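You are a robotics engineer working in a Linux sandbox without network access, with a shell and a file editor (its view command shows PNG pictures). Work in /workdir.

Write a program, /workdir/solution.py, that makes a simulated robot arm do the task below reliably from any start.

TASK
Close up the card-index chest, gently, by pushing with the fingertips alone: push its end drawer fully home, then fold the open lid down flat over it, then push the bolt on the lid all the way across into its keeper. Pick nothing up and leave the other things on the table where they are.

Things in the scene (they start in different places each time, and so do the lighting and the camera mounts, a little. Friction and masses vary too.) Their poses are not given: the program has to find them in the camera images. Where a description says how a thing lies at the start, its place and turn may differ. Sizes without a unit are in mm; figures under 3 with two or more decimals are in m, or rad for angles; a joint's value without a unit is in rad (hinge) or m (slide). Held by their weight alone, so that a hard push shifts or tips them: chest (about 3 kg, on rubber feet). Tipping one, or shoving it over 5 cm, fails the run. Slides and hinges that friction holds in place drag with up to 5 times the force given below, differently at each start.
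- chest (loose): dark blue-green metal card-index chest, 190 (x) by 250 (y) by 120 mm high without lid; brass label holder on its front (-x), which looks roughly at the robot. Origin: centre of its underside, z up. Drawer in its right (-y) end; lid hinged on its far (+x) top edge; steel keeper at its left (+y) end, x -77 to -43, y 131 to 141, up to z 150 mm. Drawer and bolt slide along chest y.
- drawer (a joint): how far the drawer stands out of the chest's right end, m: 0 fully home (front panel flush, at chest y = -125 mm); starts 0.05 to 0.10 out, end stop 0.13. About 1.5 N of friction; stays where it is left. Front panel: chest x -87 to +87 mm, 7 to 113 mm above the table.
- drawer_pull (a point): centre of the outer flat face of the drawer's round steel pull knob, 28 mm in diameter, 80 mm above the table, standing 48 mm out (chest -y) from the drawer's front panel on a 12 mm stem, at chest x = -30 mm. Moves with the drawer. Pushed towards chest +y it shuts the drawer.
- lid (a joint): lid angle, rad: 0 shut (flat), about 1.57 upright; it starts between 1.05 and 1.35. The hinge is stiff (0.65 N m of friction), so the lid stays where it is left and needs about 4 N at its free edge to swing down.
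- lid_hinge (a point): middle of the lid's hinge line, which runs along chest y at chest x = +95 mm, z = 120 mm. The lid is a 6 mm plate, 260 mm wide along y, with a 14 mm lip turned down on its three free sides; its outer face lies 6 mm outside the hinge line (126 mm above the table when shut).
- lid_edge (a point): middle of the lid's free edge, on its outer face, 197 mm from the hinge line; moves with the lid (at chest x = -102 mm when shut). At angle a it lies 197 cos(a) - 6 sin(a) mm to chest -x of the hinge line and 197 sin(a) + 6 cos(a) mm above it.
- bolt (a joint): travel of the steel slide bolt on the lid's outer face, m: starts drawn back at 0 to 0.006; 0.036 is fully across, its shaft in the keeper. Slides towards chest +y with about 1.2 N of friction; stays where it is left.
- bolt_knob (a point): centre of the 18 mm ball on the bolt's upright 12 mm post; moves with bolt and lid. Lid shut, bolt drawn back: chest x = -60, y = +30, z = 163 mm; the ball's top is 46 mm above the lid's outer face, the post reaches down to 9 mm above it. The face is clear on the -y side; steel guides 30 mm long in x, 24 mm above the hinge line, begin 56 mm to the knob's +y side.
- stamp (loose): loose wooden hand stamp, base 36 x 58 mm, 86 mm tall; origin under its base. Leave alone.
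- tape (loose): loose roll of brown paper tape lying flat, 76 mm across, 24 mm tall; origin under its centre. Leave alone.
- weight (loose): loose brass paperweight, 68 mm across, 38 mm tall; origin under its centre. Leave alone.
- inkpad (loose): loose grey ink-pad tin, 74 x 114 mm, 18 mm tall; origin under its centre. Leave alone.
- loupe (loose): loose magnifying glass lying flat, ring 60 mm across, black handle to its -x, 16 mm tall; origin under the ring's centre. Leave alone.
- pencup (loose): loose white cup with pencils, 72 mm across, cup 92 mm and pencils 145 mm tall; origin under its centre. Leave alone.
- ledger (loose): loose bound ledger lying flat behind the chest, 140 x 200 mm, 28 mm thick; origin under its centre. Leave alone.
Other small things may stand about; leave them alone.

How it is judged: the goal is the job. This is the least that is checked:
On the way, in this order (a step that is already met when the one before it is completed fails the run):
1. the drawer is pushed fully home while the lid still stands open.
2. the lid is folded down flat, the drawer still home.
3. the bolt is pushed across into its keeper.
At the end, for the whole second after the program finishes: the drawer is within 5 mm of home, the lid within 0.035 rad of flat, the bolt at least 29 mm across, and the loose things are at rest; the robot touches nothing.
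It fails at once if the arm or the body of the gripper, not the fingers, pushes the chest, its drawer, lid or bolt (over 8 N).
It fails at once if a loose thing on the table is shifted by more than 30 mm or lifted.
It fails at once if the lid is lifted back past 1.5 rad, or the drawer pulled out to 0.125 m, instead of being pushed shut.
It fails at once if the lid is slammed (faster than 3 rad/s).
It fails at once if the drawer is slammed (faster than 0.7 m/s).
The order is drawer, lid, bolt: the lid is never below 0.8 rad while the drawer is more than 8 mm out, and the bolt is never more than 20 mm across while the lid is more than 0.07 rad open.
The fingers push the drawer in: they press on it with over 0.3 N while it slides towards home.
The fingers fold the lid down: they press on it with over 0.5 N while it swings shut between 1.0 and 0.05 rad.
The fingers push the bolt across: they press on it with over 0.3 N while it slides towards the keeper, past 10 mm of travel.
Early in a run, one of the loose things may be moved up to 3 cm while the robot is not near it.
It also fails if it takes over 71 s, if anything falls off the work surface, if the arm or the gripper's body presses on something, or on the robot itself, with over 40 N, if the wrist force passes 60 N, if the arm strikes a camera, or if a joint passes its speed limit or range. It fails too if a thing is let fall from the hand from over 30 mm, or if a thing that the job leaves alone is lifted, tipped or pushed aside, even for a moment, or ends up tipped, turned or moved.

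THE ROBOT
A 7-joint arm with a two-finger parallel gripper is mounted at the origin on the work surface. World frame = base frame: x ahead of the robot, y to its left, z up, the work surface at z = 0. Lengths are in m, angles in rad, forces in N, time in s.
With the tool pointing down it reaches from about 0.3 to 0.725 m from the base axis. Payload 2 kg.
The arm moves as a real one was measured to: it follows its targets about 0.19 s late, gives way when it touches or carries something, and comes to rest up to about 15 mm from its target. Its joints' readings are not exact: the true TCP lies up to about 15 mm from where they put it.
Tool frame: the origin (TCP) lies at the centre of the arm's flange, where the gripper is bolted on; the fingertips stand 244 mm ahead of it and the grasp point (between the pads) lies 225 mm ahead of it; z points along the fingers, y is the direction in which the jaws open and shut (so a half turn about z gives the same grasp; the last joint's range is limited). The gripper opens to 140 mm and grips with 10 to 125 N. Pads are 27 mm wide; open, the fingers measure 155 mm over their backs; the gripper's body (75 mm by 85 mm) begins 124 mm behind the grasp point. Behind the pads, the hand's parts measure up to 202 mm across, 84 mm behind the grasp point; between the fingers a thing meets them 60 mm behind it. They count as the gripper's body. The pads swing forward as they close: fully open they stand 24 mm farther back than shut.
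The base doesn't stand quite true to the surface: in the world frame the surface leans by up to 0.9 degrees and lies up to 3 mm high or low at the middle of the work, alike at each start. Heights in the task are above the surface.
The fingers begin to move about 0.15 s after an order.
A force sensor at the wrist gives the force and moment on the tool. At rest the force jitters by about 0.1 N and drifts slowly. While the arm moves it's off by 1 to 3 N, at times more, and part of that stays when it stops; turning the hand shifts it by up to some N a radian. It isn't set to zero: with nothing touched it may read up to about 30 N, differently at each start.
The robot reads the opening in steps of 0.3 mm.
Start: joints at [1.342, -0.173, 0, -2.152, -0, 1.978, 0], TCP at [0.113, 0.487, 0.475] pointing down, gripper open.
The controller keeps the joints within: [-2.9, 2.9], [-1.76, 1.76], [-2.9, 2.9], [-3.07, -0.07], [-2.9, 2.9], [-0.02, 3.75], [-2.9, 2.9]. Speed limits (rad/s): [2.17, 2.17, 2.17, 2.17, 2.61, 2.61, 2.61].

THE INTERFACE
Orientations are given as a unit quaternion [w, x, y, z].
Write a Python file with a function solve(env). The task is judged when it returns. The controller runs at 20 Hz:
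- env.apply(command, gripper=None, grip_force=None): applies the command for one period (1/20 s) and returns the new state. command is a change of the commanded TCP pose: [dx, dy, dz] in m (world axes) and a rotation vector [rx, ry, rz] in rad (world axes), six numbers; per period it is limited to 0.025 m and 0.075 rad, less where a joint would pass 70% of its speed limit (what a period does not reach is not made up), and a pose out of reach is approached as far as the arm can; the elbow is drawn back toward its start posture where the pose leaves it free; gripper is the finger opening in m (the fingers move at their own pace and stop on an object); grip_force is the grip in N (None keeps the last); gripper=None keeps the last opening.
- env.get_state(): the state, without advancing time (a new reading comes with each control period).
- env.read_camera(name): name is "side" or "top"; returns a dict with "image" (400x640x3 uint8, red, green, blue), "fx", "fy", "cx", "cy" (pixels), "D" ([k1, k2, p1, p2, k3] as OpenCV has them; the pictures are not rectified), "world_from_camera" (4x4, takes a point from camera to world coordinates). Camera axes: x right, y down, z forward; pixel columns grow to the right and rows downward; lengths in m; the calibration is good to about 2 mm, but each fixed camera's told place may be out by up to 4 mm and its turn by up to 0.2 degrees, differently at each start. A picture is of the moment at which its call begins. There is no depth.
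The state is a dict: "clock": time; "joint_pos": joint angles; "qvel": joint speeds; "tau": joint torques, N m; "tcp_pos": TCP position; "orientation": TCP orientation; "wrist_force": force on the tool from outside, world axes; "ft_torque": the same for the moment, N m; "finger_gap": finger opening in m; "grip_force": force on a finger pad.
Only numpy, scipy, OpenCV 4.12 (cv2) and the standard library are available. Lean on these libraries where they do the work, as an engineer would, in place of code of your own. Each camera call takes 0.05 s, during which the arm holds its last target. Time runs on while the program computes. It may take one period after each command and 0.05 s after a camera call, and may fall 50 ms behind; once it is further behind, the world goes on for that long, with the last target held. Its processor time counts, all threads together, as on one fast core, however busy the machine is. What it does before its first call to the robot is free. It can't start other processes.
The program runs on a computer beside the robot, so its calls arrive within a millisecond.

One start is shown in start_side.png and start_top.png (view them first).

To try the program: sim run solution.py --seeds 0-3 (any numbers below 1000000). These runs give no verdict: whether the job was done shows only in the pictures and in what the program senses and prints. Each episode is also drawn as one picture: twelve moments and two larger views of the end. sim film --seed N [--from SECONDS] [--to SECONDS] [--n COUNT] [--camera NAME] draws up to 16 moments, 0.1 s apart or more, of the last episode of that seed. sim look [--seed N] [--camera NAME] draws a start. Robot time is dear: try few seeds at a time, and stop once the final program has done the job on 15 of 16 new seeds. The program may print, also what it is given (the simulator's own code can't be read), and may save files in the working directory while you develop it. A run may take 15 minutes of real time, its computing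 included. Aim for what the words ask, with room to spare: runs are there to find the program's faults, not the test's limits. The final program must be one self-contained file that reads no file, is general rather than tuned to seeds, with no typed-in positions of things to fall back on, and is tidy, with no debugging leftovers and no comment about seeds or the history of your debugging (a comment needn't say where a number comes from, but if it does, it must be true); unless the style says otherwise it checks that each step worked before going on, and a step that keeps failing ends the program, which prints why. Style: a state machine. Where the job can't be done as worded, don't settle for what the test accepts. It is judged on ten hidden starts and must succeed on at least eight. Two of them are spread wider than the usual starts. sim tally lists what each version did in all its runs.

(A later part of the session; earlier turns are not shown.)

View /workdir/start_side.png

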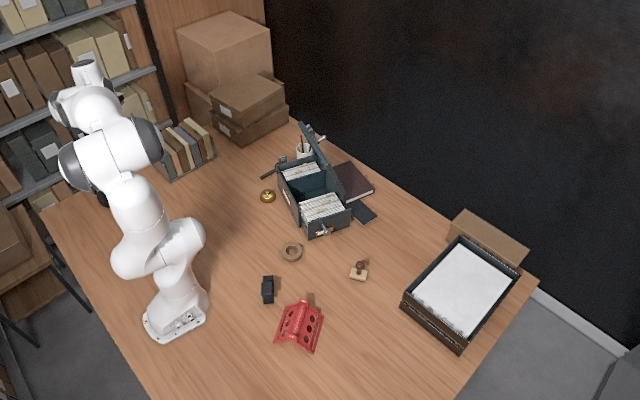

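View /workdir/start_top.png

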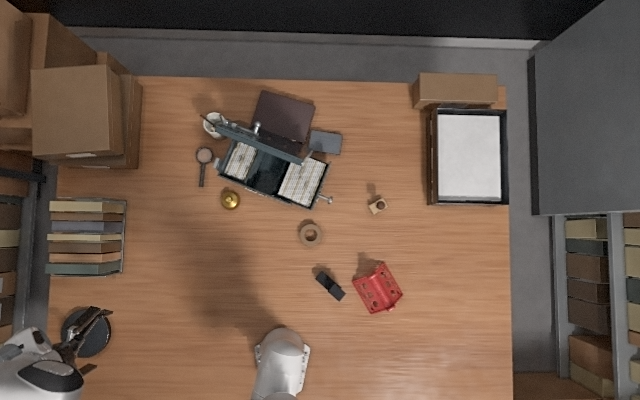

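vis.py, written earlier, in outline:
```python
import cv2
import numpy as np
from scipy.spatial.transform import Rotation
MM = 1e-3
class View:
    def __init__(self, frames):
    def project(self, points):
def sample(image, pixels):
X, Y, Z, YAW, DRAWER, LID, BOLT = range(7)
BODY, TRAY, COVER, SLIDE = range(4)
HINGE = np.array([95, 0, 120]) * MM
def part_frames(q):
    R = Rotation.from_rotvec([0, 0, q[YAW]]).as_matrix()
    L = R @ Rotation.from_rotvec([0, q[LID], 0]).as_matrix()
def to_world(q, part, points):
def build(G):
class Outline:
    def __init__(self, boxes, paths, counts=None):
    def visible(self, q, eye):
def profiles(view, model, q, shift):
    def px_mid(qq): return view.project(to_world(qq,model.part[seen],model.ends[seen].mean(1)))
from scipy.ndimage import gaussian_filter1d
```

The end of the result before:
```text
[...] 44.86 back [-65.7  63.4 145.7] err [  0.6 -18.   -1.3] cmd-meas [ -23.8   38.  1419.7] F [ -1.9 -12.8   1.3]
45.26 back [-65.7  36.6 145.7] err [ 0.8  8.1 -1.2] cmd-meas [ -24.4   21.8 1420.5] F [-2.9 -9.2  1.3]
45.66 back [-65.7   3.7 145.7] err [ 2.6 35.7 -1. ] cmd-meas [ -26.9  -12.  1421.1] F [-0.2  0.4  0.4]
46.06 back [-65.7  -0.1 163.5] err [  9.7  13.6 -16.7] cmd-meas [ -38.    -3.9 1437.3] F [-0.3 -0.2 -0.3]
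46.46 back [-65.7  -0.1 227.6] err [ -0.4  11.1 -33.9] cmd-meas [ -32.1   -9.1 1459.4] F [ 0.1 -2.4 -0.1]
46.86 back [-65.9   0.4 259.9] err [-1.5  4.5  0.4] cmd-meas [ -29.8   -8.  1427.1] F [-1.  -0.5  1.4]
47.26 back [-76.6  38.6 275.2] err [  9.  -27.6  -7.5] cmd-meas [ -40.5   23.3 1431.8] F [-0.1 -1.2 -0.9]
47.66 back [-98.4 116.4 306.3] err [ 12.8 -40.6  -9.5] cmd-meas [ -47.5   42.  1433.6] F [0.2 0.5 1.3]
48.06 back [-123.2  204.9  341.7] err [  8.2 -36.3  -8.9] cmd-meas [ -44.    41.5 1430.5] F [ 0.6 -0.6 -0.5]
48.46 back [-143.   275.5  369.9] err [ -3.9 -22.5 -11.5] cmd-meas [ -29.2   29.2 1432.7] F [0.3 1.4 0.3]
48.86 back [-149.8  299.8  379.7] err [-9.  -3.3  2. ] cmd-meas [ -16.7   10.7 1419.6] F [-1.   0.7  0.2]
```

```bash
cd /workdir; cat > an2.py <<'E'
import pickle,sys
from vis import *
log,pics,notes=pickle.load(open('data/r000.pkl','rb'))
rows=[]
for k in range(4,len(pics),4):
    r=[]
    for j in (0,2):
        v=View([pics[k+j][1],pics[k+j+1][1]]); st=pics[k+j][2]; R=Rotation.from_quat(st['orientation'],scalar_first=True)
        W=lambda p:v.project(st['tcp_pos']+R.apply(np.array(p)*MM))
        c=np.round(W([0,0,215])).astype(int); h=40;z=5
        im=cv2.copyMakeBorder((255*(v.rgb/255)**.7).astype('u1')[...,::-1],h,h,h,h,0)[c[1]:c[1]+2*h,c[0]:c[0]+2*h]
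        im=cv2.resize(im,None,fx=z,fy=z,interpolation=cv2.INTER_CUBIC)
        for x in(-13.5,13.5):
          for y in (-7.5,7.5):
            for zz in (244,179): cv2.circle(im,tuple(((W([x,y,zz])-c+h+.5)*z).astype(int)),2,(0,255,0),-1)
        r.append(im)
    rows.append(np.hstack(r))
cv2.imwrite('a.png',np.vstack([np.hstack(rows[i:i+2]) for i in range(0,8,2)]))
E
python3 an2.py
```

View /workdir/a.png

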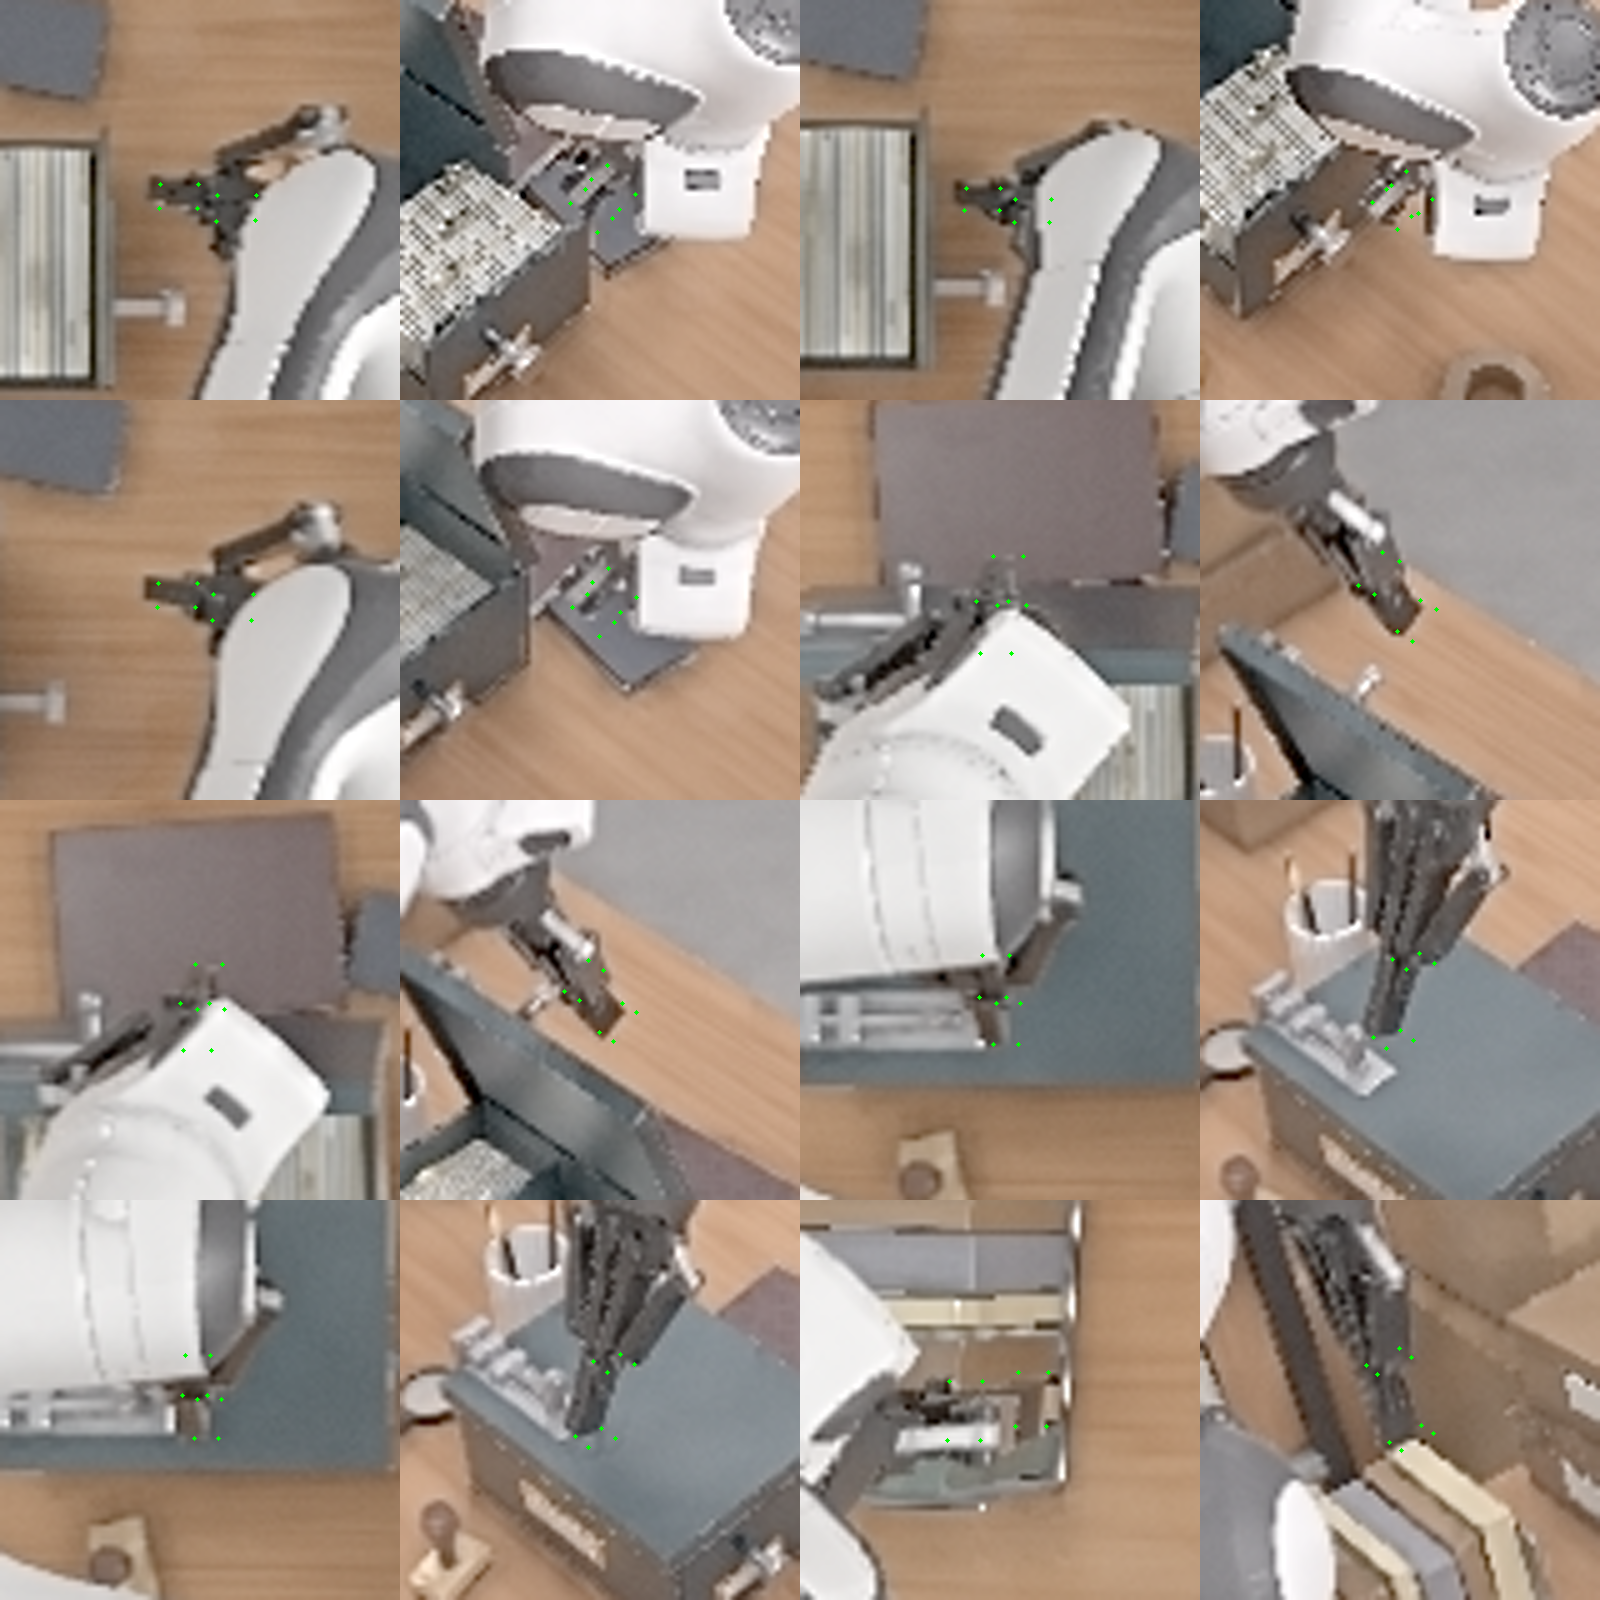

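```bash
cd /workdir; cat > an3.py <<'E'
import pickle,sys
from vis import *
log,pics,notes=pickle.load(open('data/r000.pkl','rb'))
q=np.array([.504,.098,-.002,.017,0,0,0]);rows=[]
for k in (len(pics)-12,len(pics)-4):
    r=[]
    for j in (0,2):
        v=View([pics[k+j][1],pics[k+j+1][1]])
        c=np.round(v.project(to_world(q,0,np.array([-.06,.06,.15])))).astype(int); h=35;z=11
        im=v.rgb.astype('u1')[c[1]-h:c[1]+h,c[0]-h:c[0]+h,::-1]
        im=cv2.resize(im,None,fx=z,fy=z,interpolation=cv2.INTER_CUBIC)
        for y in (.03,.066): cv2.circle(im,tuple(((v.project(to_world(q,0,np.array([-.06,y,.163])))-c+h+.5)*z).astype(int)),3,(0,255,0),-1)
        r.append(im)
    rows.append(np.hstack(r))
cv2.imwrite('a.png',np.vstack(rows))
E
python3 an3.py
```

View /workdir/a.png

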